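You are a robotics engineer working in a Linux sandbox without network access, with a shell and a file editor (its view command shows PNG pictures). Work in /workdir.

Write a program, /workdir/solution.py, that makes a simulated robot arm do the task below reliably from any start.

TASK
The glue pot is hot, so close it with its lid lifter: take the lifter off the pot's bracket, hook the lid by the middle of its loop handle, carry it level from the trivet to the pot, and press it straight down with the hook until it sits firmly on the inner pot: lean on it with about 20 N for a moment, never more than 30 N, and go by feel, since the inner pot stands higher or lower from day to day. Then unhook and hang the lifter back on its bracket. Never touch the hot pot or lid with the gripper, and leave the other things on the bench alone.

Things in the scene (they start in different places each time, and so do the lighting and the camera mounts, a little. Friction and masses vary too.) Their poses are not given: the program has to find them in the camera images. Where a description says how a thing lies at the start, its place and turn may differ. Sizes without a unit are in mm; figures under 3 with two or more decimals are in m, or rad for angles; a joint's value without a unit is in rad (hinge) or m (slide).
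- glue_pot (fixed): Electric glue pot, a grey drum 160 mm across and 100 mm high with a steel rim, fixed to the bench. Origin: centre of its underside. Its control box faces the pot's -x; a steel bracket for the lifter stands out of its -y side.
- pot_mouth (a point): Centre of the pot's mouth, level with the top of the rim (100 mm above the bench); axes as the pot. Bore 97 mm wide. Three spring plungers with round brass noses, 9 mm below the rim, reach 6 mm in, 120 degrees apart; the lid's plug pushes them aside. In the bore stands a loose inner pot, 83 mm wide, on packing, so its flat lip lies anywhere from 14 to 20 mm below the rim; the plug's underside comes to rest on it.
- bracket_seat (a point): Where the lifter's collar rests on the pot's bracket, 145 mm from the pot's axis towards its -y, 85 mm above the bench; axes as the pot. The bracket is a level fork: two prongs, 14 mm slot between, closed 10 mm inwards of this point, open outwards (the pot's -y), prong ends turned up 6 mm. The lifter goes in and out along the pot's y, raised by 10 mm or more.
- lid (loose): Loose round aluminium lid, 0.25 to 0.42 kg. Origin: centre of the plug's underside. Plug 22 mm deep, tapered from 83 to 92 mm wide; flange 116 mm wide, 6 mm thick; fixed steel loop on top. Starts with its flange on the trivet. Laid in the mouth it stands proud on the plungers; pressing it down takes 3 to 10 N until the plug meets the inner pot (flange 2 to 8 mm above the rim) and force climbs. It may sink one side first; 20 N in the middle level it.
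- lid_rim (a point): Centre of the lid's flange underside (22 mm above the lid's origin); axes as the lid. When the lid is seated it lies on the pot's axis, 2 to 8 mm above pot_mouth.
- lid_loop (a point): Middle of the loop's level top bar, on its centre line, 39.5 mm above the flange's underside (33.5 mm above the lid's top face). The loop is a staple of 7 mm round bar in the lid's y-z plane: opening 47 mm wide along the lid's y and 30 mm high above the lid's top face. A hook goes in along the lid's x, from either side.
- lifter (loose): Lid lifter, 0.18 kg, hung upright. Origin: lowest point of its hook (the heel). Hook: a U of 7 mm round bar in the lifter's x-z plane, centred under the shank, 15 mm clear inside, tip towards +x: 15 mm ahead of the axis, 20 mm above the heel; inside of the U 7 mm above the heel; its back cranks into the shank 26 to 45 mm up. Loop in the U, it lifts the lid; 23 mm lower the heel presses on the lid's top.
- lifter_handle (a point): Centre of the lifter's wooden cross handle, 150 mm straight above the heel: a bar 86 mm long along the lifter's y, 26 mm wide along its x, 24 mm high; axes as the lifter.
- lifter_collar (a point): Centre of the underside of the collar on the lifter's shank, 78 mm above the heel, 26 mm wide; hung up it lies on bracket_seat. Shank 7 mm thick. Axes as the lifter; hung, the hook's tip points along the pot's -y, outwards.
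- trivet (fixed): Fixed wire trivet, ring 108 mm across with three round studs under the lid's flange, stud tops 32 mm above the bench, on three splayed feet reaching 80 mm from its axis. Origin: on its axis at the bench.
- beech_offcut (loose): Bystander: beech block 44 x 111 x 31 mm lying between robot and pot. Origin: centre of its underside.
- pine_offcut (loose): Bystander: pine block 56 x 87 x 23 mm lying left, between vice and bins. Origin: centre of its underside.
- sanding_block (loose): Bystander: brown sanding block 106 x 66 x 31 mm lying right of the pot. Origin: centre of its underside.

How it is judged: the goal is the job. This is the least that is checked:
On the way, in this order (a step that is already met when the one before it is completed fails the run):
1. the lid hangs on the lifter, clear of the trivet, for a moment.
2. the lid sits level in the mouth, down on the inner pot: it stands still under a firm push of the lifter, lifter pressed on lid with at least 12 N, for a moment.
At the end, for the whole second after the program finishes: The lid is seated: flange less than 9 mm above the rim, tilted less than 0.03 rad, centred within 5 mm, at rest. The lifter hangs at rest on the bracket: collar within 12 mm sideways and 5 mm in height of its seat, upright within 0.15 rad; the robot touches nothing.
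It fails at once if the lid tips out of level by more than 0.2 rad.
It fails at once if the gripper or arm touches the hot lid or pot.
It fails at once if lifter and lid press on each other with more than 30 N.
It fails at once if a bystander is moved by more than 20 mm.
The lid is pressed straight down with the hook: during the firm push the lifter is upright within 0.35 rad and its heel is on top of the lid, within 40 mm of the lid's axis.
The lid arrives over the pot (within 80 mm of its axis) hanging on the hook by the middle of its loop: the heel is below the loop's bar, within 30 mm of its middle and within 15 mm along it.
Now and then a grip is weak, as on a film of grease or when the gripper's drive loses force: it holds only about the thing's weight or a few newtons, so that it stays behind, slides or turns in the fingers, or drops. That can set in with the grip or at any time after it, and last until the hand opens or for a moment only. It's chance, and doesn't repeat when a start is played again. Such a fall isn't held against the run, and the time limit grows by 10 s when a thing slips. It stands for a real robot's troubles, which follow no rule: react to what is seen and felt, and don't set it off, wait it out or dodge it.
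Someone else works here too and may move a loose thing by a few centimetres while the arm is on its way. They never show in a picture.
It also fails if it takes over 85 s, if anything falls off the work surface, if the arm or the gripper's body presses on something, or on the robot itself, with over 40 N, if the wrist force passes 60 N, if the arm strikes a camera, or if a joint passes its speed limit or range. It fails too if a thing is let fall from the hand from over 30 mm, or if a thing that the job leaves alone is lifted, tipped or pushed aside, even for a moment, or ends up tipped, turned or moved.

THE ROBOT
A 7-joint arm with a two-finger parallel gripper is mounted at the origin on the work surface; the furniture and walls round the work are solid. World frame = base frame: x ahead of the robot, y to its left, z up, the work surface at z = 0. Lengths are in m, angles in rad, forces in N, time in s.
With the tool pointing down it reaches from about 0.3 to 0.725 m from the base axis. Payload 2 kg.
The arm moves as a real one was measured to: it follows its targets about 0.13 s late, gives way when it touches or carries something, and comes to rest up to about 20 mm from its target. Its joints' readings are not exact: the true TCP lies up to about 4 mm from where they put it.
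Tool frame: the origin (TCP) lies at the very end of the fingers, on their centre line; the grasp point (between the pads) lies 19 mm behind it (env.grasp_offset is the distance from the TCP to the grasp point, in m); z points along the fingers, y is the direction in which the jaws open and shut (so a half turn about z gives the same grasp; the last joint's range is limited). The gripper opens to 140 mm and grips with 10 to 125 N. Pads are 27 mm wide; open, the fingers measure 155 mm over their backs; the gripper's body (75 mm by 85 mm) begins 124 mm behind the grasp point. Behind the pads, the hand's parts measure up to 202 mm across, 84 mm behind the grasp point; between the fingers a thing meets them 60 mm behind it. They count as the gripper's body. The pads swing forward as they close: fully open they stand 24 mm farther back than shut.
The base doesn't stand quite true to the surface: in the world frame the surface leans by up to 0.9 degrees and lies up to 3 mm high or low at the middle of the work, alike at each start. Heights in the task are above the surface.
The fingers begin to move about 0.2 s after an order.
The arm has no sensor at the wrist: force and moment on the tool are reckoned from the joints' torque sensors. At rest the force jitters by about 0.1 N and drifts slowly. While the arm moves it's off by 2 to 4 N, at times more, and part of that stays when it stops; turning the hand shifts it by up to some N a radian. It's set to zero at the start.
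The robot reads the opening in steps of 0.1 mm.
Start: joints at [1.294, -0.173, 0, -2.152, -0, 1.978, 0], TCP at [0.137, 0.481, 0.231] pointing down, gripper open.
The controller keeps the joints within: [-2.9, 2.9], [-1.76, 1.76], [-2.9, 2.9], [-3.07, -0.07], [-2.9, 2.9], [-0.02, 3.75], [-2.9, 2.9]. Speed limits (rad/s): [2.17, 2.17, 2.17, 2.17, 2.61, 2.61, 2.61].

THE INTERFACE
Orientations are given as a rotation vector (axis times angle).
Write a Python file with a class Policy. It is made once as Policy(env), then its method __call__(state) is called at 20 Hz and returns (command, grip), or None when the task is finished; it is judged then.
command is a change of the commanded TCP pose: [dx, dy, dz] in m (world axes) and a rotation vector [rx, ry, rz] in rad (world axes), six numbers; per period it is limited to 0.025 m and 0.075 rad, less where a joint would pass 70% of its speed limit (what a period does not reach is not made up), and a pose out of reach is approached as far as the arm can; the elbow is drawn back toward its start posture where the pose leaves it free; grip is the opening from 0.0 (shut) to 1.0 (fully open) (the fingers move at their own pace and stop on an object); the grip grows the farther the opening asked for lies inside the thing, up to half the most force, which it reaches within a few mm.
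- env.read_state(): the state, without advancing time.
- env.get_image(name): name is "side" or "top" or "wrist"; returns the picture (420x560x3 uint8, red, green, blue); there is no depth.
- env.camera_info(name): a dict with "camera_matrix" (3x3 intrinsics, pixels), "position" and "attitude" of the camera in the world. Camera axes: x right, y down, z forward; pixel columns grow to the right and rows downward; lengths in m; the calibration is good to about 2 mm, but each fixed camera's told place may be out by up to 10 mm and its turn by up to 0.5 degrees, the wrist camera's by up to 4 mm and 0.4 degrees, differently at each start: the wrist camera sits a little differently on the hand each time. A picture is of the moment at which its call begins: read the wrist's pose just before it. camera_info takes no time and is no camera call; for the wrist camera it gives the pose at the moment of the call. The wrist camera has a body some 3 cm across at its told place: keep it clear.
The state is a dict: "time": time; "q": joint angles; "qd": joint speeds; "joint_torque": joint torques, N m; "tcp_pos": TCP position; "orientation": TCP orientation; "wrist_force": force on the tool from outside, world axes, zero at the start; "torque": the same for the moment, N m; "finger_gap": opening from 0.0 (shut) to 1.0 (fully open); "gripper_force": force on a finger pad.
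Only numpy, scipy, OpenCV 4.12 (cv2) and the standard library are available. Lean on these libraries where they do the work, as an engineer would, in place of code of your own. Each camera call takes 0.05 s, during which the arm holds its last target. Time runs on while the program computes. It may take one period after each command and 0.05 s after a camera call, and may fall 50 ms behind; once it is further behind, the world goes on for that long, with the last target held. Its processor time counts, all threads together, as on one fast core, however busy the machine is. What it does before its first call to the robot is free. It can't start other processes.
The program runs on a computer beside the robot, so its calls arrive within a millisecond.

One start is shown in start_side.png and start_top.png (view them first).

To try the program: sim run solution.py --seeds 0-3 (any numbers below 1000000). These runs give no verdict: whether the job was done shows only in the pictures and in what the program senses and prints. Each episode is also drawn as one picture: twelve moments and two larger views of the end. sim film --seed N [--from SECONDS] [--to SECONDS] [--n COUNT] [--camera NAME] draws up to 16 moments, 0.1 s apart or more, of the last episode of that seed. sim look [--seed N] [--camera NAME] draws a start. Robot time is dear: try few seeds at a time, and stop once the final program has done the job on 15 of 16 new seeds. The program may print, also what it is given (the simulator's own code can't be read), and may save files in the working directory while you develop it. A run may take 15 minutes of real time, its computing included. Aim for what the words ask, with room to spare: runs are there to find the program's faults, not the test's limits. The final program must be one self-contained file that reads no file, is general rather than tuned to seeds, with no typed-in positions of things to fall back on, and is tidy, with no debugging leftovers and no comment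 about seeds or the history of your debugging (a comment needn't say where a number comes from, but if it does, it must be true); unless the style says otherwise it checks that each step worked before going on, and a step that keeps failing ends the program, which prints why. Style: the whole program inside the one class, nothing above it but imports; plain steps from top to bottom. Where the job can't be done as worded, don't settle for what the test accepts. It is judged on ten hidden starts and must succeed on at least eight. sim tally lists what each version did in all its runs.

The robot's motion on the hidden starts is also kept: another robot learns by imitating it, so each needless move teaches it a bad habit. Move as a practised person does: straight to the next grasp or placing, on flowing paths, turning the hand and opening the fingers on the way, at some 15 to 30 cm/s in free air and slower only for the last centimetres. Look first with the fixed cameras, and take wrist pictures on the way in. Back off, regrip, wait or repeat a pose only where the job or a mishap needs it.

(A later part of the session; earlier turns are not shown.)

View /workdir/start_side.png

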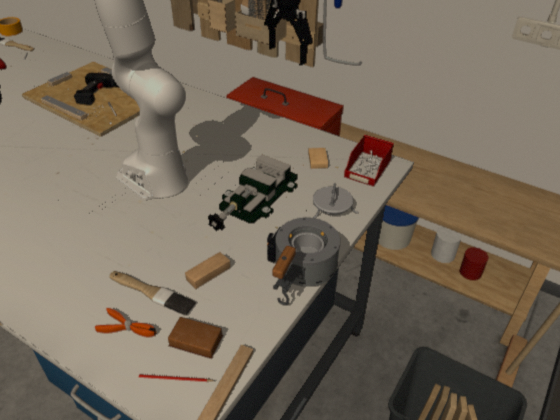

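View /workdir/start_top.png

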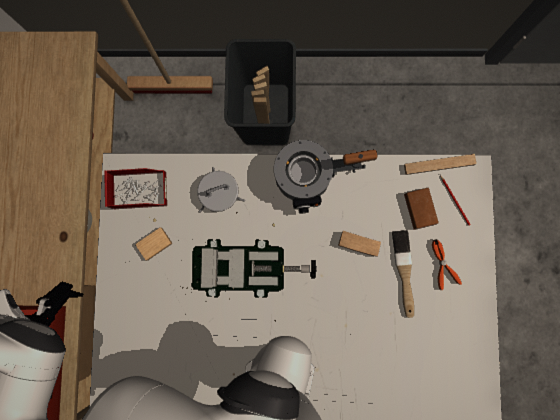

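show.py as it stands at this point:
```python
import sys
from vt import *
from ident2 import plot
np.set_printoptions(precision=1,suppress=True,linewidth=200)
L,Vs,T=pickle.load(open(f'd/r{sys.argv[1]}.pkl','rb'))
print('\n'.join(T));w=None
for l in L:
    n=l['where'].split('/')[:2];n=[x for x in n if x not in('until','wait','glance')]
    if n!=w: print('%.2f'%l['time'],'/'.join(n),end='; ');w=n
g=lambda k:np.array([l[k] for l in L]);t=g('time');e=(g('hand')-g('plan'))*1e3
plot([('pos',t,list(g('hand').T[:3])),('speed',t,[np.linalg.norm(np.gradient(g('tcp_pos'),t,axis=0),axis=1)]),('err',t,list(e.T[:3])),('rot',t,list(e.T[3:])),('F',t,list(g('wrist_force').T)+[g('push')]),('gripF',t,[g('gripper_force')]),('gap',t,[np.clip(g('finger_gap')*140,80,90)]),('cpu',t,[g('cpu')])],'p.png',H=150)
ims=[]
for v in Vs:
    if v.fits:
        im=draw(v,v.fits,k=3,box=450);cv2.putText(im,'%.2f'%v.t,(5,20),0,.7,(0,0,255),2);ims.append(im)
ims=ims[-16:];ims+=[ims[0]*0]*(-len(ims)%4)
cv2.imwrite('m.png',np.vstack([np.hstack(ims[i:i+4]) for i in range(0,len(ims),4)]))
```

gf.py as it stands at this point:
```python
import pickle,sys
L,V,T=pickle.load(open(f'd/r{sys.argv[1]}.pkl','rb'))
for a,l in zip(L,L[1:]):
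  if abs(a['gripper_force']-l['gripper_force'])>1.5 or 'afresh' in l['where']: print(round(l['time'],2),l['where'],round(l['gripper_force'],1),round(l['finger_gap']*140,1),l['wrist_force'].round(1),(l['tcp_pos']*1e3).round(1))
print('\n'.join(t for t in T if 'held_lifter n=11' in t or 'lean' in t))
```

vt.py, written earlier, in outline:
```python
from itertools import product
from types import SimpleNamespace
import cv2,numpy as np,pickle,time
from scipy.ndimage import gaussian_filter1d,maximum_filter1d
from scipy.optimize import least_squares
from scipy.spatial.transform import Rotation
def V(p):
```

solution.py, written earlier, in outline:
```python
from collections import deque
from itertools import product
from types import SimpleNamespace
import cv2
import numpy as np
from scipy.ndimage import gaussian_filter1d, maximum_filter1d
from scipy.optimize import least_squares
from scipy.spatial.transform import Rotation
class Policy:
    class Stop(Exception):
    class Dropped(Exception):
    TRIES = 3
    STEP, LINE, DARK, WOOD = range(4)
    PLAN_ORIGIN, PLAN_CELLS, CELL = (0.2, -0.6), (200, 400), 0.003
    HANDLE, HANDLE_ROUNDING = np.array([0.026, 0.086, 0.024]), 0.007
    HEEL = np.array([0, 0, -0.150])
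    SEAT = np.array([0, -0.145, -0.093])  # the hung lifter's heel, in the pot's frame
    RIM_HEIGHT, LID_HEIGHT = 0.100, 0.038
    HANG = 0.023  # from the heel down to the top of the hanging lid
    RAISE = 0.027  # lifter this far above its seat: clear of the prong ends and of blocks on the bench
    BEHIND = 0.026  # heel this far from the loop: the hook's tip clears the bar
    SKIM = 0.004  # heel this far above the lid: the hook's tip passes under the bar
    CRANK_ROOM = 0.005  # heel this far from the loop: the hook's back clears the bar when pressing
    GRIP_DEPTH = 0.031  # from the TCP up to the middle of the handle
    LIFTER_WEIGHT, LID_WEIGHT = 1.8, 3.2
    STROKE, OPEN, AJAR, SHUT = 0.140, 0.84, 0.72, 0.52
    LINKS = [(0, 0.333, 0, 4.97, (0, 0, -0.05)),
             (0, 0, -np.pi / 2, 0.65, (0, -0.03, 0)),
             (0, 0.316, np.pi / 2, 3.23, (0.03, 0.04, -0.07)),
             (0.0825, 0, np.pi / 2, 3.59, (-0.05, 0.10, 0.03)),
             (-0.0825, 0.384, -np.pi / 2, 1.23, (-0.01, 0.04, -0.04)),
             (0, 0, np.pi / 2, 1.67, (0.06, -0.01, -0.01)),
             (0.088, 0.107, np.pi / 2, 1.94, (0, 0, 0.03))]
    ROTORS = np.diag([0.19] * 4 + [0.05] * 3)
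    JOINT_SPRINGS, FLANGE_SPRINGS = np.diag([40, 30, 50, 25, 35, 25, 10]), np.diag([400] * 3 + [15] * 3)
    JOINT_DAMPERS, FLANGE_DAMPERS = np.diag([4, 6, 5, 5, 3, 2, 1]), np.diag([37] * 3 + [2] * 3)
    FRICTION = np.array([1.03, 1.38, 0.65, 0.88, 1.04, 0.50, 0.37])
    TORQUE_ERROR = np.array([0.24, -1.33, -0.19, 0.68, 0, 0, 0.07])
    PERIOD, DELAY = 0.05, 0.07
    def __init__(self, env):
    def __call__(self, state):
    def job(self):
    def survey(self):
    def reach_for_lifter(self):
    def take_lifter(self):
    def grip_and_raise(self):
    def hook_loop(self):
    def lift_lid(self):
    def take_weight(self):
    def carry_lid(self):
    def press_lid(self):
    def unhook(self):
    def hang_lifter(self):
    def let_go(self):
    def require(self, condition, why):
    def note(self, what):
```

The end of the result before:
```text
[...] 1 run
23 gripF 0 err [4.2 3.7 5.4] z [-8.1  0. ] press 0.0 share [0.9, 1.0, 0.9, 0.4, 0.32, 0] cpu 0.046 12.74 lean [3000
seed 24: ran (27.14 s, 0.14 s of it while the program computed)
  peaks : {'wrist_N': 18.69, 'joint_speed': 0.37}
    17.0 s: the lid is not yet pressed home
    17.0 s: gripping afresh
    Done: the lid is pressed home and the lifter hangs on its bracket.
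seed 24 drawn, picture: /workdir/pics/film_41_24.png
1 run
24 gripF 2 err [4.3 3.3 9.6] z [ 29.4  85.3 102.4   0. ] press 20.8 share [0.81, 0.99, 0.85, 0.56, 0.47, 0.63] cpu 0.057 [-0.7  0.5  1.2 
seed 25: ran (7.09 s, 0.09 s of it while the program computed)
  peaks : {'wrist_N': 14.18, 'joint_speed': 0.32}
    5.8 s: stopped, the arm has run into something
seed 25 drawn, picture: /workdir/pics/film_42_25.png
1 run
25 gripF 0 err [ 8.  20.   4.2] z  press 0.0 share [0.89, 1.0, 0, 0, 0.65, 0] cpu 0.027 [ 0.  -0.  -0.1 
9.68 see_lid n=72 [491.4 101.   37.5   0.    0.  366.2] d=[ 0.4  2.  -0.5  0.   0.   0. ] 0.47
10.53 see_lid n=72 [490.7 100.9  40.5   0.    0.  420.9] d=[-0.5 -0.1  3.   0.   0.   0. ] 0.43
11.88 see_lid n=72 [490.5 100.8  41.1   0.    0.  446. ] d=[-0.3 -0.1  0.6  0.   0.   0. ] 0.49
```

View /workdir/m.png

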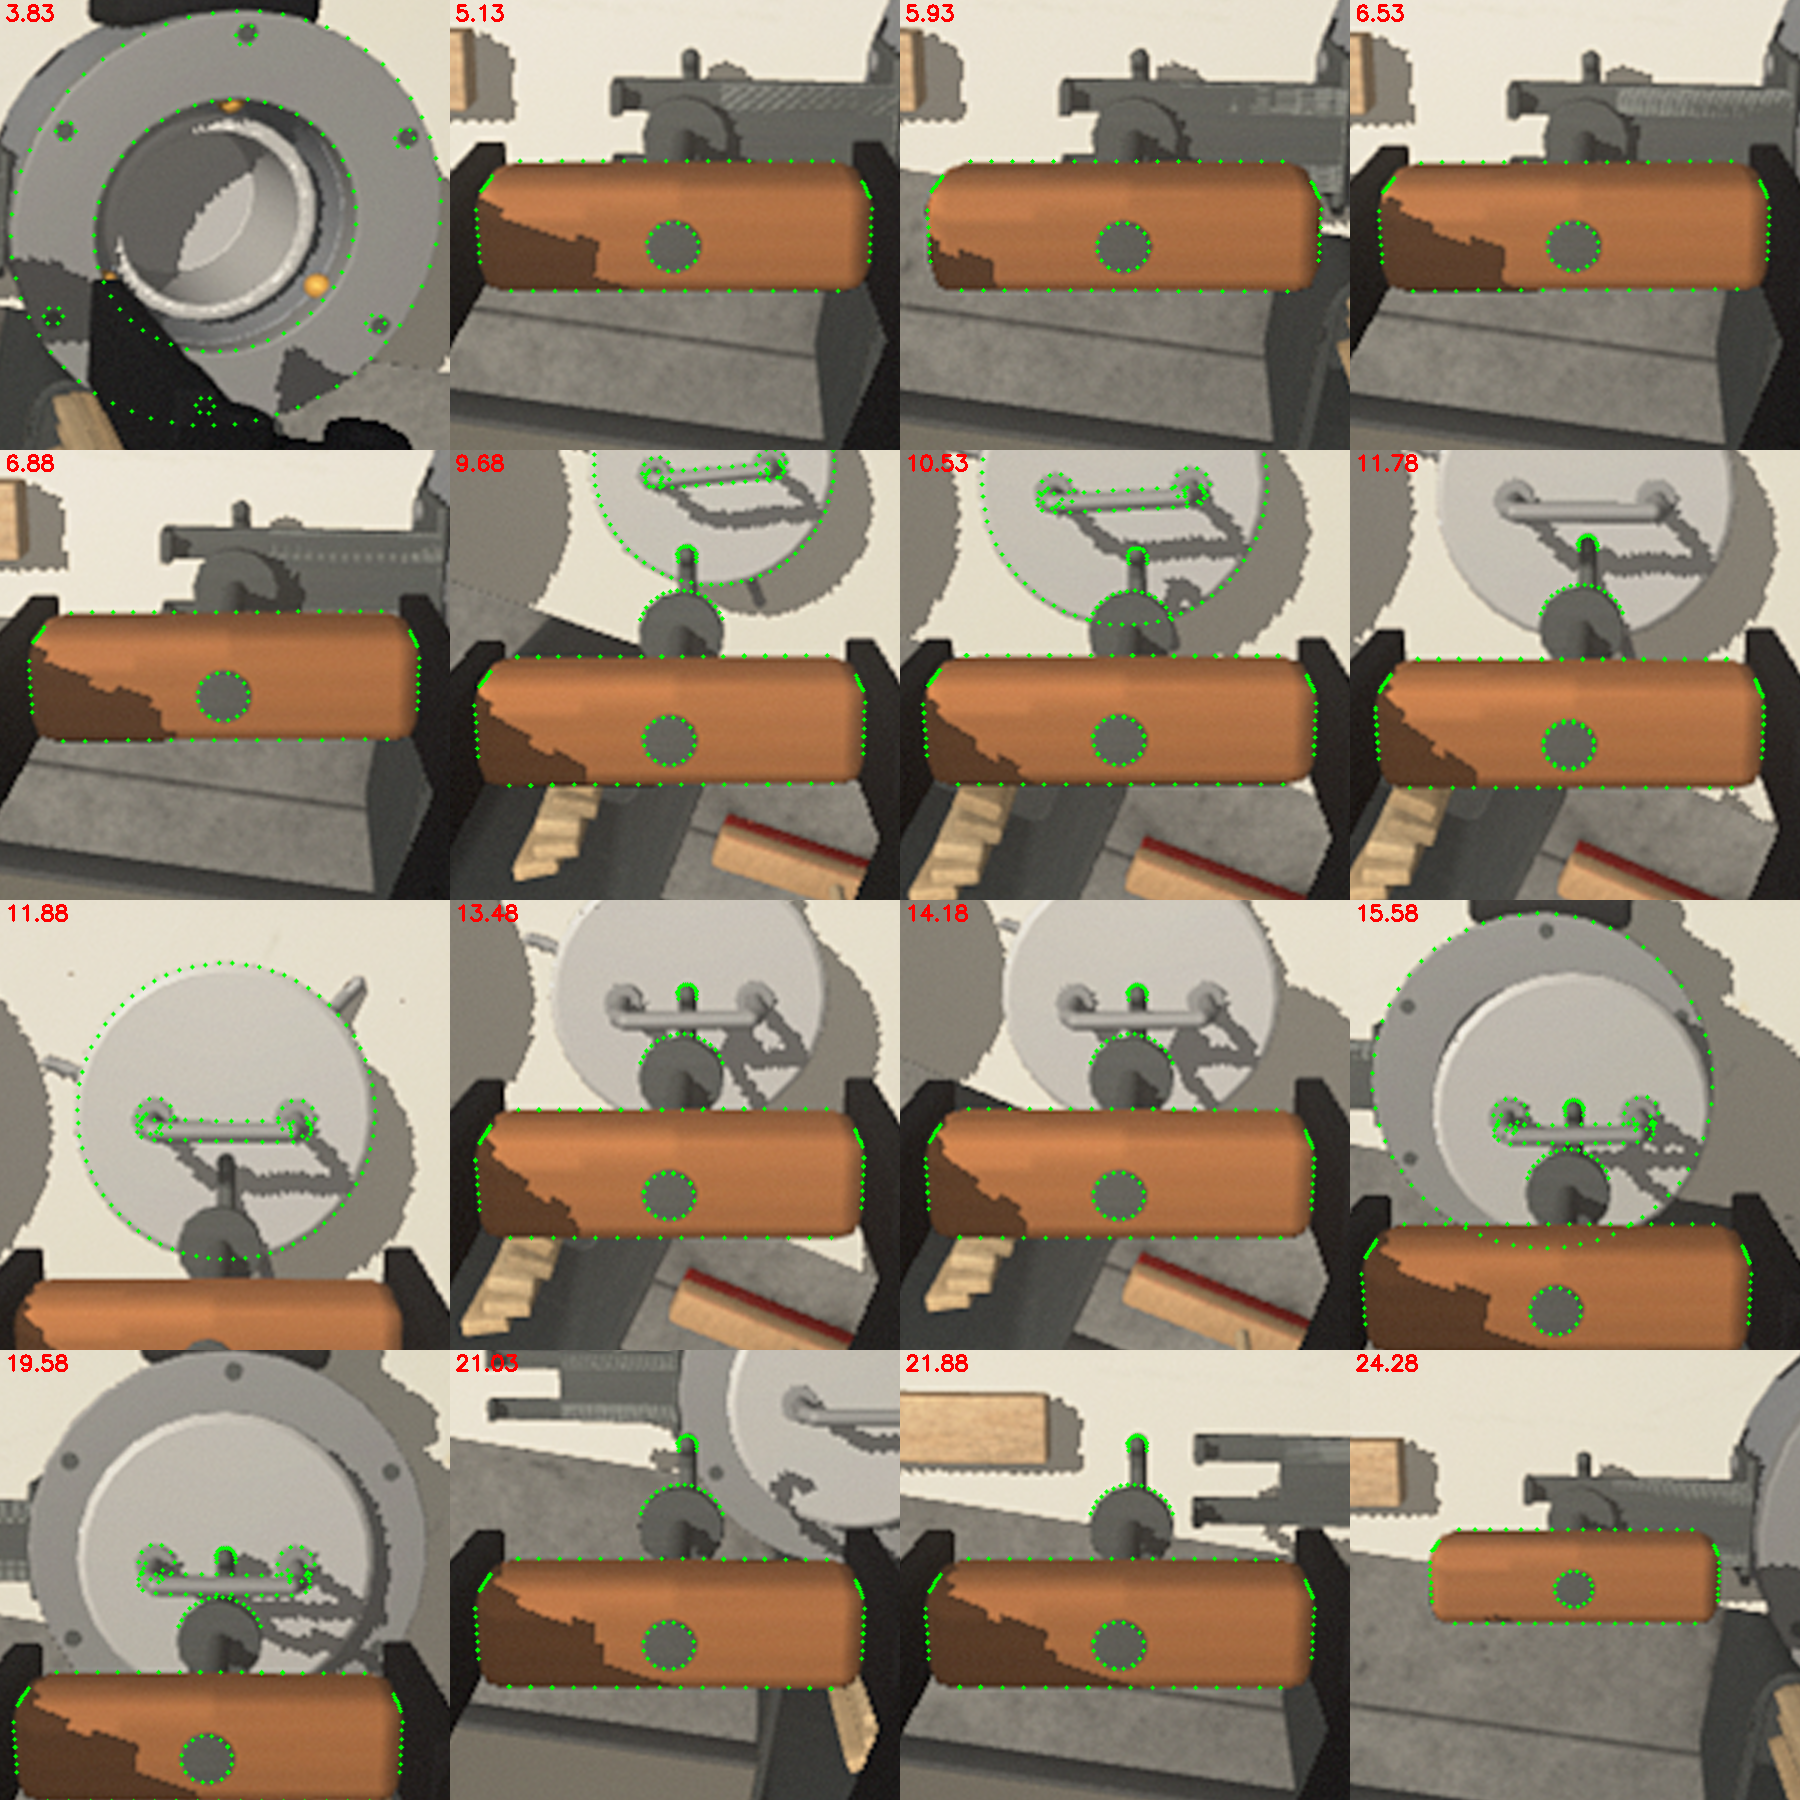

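```bash
cd /workdir; python3 show.py 23 | tail -16; python3 gf.py 23 | head -30; cp m.png m6.png; cat > vt4.py <<'E'
from vt import draw,cv2,np,pickle
import solution
s=solution.Policy(None);ims=[]
step=s.arc(0,.0577,0,72)
Ms=[s.flange_model,step,s.loop_model,np.r_[s.flange_model,step,s.loop_model]]
for sd in [11,12,13,14,15,16,17,18,20,21,22,23,24]:
    L,V,T=pickle.load(open(f'd/r{sd}.pkl','rb'))
    v,p=[(v,v.fits[i+1][1]) for v in V for i,(m,p) in enumerate(v.fits) if len(m)==72][-1];v.image=v.image.astype('f4')
    o=[]
    for m in Ms:
        q,sh=s.fit(v,m,p,[.005,.005,.003*(len(m)>60),0,0,.05],(3,1.5));q[:3]=s.on_level(v,q[:3],p[2]);o.append('%s %.2f'%(s.compose(s.invert(p),q)[:2]*1e3,sh))
    l=[l for l in L if l['where'].startswith('lift_lid')][12];e=s.minus(l['hand'],l['plan']);e=e[:3]+np.cross(e[3:],[0,0,-.12])
    print(sd,o,s.along(s.invert(p),e)*1e3)
    if sd in(11,13,15,16):
        ims.append(draw(v,[v.fits[-1],(np.r_[s.flange_model,s.loop_model],p)],k=7,box=800)[100:700]);v2=V[[id(x) for x in V].index(id(v))+1]
        ims.append(cv2.resize(v2.image[165:240,222:322,::-1],(800,600),interpolation=cv2.INTER_CUBIC))
cv2.imwrite('m.png',np.vstack([np.hstack(ims[i:i+2]) for i in range(0,6,2)]))
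E
python3 vt4.py
```

View /workdir/m.png

View /workdir/m6.png

```text
4.94 see_held_lifter n=76 [ 506.5 -224.7  161.9    1.3   -1.2 -295.8] d=[ 0.4  1.2 -0.1 -0.  -0.   1.3] 0.97
5.29 see_held_lifter n=76 [ 507.4 -224.8  167.8    1.4    0.2 -295.9] d=[-0.   0.   0.1 -0.   0.  -0.8] 0.92
8.09 see_lid n=72 [ 548.7  173.    40.5    0.     0.  -233.1] d=[ 0.7 -1.   2.5  0.   0.  -0. ] 0.46
8.09 see_loop n=60 [ 548.6  173.1   40.5    0.     0.  -349. ] d=[-0.2  0.   0.   0.   0.  84.1] 0.42
8.09 see_held_lifter n=76 [ 570.8  140.6  273.2   -1.2    1.7 -242.2] d=[ 0.  -0.1 -0.  -0.  -0.  -5. ] 0.99
8.09 see_held_lifter n=110 [ 570.8  140.6  273.2    1.9   -1.1 -241.4] d=[ 0.   0.  -0.   2.7 -3.1  0.8] 0.94
8.94 see_lid n=72 [ 549.4  174.5   45.8    0.     0.  -349. ] d=[0.8 1.4 5.3 0.  0.  0. ] 0.40
8.94 see_loop n=60 [ 549.2  174.4   45.8    0.     0.  -366.4] d=[ -0.2  -0.1   0.    0.    0.  -17.4] 0.32
8.94 see_held_lifter n=76 [ 573.7  165.7  209.4    1.1   -0.4 -317.9] d=[-0.2  0.1  0.3 -0.  -0.   0.1] 0.97
8.94 see_held_lifter n=110 [ 573.8  165.7  209.3    0.3   -2.2 -318. ] d=[ 0.1 -0.  -0.1 -1.1 -1.6 -0. ] 1.00
9.84 lean [3000.    18.    31.8] True heel [573.6 164.9  42.7]
11.39 see_held_lifter n=76 [ 550.4  174.4  217.     0.6   -3.6 -364.3] d=[ -0.2   0.2 -13.6  -0.    0.    3.5] 0.51
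11.39 see_held_lifter n=76 [ 550.4  174.3  215.9    0.6   -3.6 -372.2] d=[ -0.1   0.1 -14.7   0.   -0.   -4.4] 0.88
11.39 see_held_lifter n=110 [ 550.5  174.2  215.7   -5.8    1.7 -373.5] d=[ 0.1 -0.  -0.1 -5.3  6.4 -1.3] 0.90
12.74 lean [3000.    18.    28.7] True heel [558.1 175.3  50.8]
0.05 reach_for_lifter; 4.34 take_lifter/grip_and_raise; 5.29 take_lifter; 5.64 hook_loop; 9.14 hook_loop/stand_on_lid; 9.84 hook_loop; 10.44 lift_lid/take_weight; 11.39 lift_lid; 12.39 lift_lid/stand_on_lid; 13.39 draw_back; 14.09 ; 4.69 take_lifter/grip_and_raise/wait 65.4 84.2 [-3.4 -0.2 10. ] [ 506.7 -226.6  131.3]
4.74 take_lifter/grip_and_raise/wait 67.6 84.2 [-3.1 -0.9 -1.2] [ 507.5 -226.5  133. ]
10.94 lift_lid/take_weight/until/wait 2.9 85.9 [-1.4 -1.6 -3. ] [549.6 172.5 173.5]
10.99 lift_lid/take_weight/until/wait 1.4 86.0 [-0.7 -2.5 -3.3] [549.6 172.6 175.9]
12.19 lift_lid/until/wait 2.9 86.0 [-2.1 -0.2  3.9] [553.3 173.  191.7]
12.24 lift_lid/until/wait 1.4 86.0 [-2.5 -0.7  1.7] [556.2 174.4 190.8]
12.44 lift_lid/stand_on_lid/lean/lean 2.6 86.0 [-1.1  0.4  3.2] [556.  174.6 185.9]
12.74 lift_lid/stand_on_lid/grip_afresh/wait 3.0 86.0 [-0.3  2.   4. ] [556.6 173.8 184.9]
12.79 lift_lid/stand_on_lid/grip_afresh/wait 2.7 86.0 [-0.4  2.1  3.2] [556.6 173.9 184.9]
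12.84 lift_lid/stand_on_lid/grip_afresh/wait 1.2 86.0 [-1.3  1.1  0.6] [556.2 173.8 185.5]
12.89 lift_lid/stand_on_lid/grip_afresh/wait 2.0 86.0 [-1.3  1.3  2.2] [555.1 173.1 185.9]
12.94 lift_lid/stand_on_lid/grip_afresh/wait 3.1 86.0 [-0.6  2.3  3.4] [554.8 172.7 185.8]
12.99 lift_lid/stand_on_lid/grip_afresh/wait 0.0 95.9 [-2.2 -0.5 -0. ] [554.1 171.9 184.8]
13.04 lift_lid/stand_on_lid/grip_afresh/wait 0.0 100.7 [-2.2 -1.1 -0.1] [552.1 170.3 181.8]
13.09 lift_lid/stand_on_lid/grip_afresh/wait 0.0 100.8 [-4.1 -0.  -2.2] [550.5 168.8 177.6]
13.14 lift_lid/stand_on_lid/grip_afresh/wait 0.0 90.9 [-3.3 -0.7 -1.6] [549.8 167.9 174. ]
13.19 lift_lid/stand_on_lid/grip_afresh/wait 0.0 78.4 [-3.2 -0.2 -1. ] [549.8 167.6 172.1]
13.24 lift_lid/stand_on_lid/grip_afresh/wait 0.0 73.0 [-2.9 -0.9  0.5] [550.2 168.  171.9]
13.29 lift_lid/stand_on_lid/grip_afresh/glance 0.0 72.8 [-2.3 -1.4  0.4] [550.8 168.8 172.5]
8.09 see_held_lifter n=110 [ 570.8  140.6  273.2    1.9   -1.1 -241.4] d=[ 0.   0.  -0.   2.7 -3.1  0.8] 0.94
8.94 see_held_lifter n=110 [ 573.8  165.7  209.3    0.3   -2.2 -318. ] d=[ 0.1 -0.  -0.1 -1.1 -1.6 -0. ] 1.00
9.84 lean [3000.    18.    31.8] True heel [573.6 164.9  42.7]
11.39 see_held_lifter n=110 [ 550.5  174.2  215.7   -5.8    1.7 -373.5] d=[ 0.1 -0.  -0.1 -5.3  6.4 -1.3] 0.90
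12.74 lean [3000.    18.    28.7] True heel [558.1 175.3  50.8]
11 ['[ 0.5 -0.1] 0.53', '[1.1 1.9] 0.71', '[-0.2  1.4] 0.57', '[-0.8  1.1] 0.54'] [ 0.1 -0.3 -0.6]
12 ['[ 0.  -0.2] 0.76', '[-0.1 -0. ] 0.83', '[0.  0.3] 0.67', '[0. 0.] 0.70'] [ 0.4 -0.2 -0.7]
13 ['[-0.2  0.1] 0.68', '[-0.5  0.7] 0.88', '[-0.   1.7] 0.55', '[-0.1  0.6] 0.61'] [ 0.  -0.4 -0.8]
14 ['[ 0.1 -0.1] 0.72', '[-0.1 -0. ] 0.83', '[-0.3  0.8] 0.62', '[-0.1  0.2] 0.69'] [ 0.5 -0.1 -0.6]
15 ['[-0.1 -0.2] 0.88', '[-0.  0.] 0.92', '[-0.   1.4] 0.63', '[0.  0.1] 0.77'] [ 0.2 -0.6 -0.8]
16 ['[ 0.1 -0.1] 0.53', '[ 0.3 -0.1] 0.74', '[-0.3  0.4] 0.45', '[-0.1  0. ] 0.56'] [ 0.1 -0.3 -0.5]
17 ['[0.1 0. ] 0.61', '[-0.3 -0.3] 0.82', '[-0.1  0.1] 0.65', '[-0.1 -0.1] 0.66'] [ 0.5 -0.1 -0.9]
18 ['[ 0.  -0.2] 0.78', '[ 0.1 -0.3] 0.76', '[0.1 0.5] 0.73', '[ 0.1 -0.3] 0.67'] [ 0.6 -0.5 -0.9]
20 ['[-0.6 -0.1] 0.47', '[-0. -1.] 0.47', '[0.4 0.4] 0.43', '[ 0.2 -0.4] 0.44'] [ 0.2 -0.4 -0.7]
21 ['[-0.   0.3] 0.62', '[-0. -1.] 0.74', '[ 0.1 -0.1] 0.48', '[-0.  -0.6] 0.60'] [ 0.1 -0.3 -0.7]
22 ['[-0.  -0.1] 0.85', '[ 0.1 -0.2] 0.92', '[ 0.3 -0.1] 0.72', '[ 0.1 -0.1] 0.84'] [ 0.4  0.1 -0.6]
23 ['[0.4 0.4] 0.36', '[-1.2 -0.7] 0.58', '[-1.3 -1.4] 0.40', '[-1.2 -1. ] 0.50'] [ 0.5 -0.2 -0.6]
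24 ['[-0.2 -0.2] 0.56', '[-0.4 -0.1] 0.81', '[0.  0.6] 0.63', '[-0.1 -0. ] 0.62'] [ 0.2 -0.4 -0.6]
```

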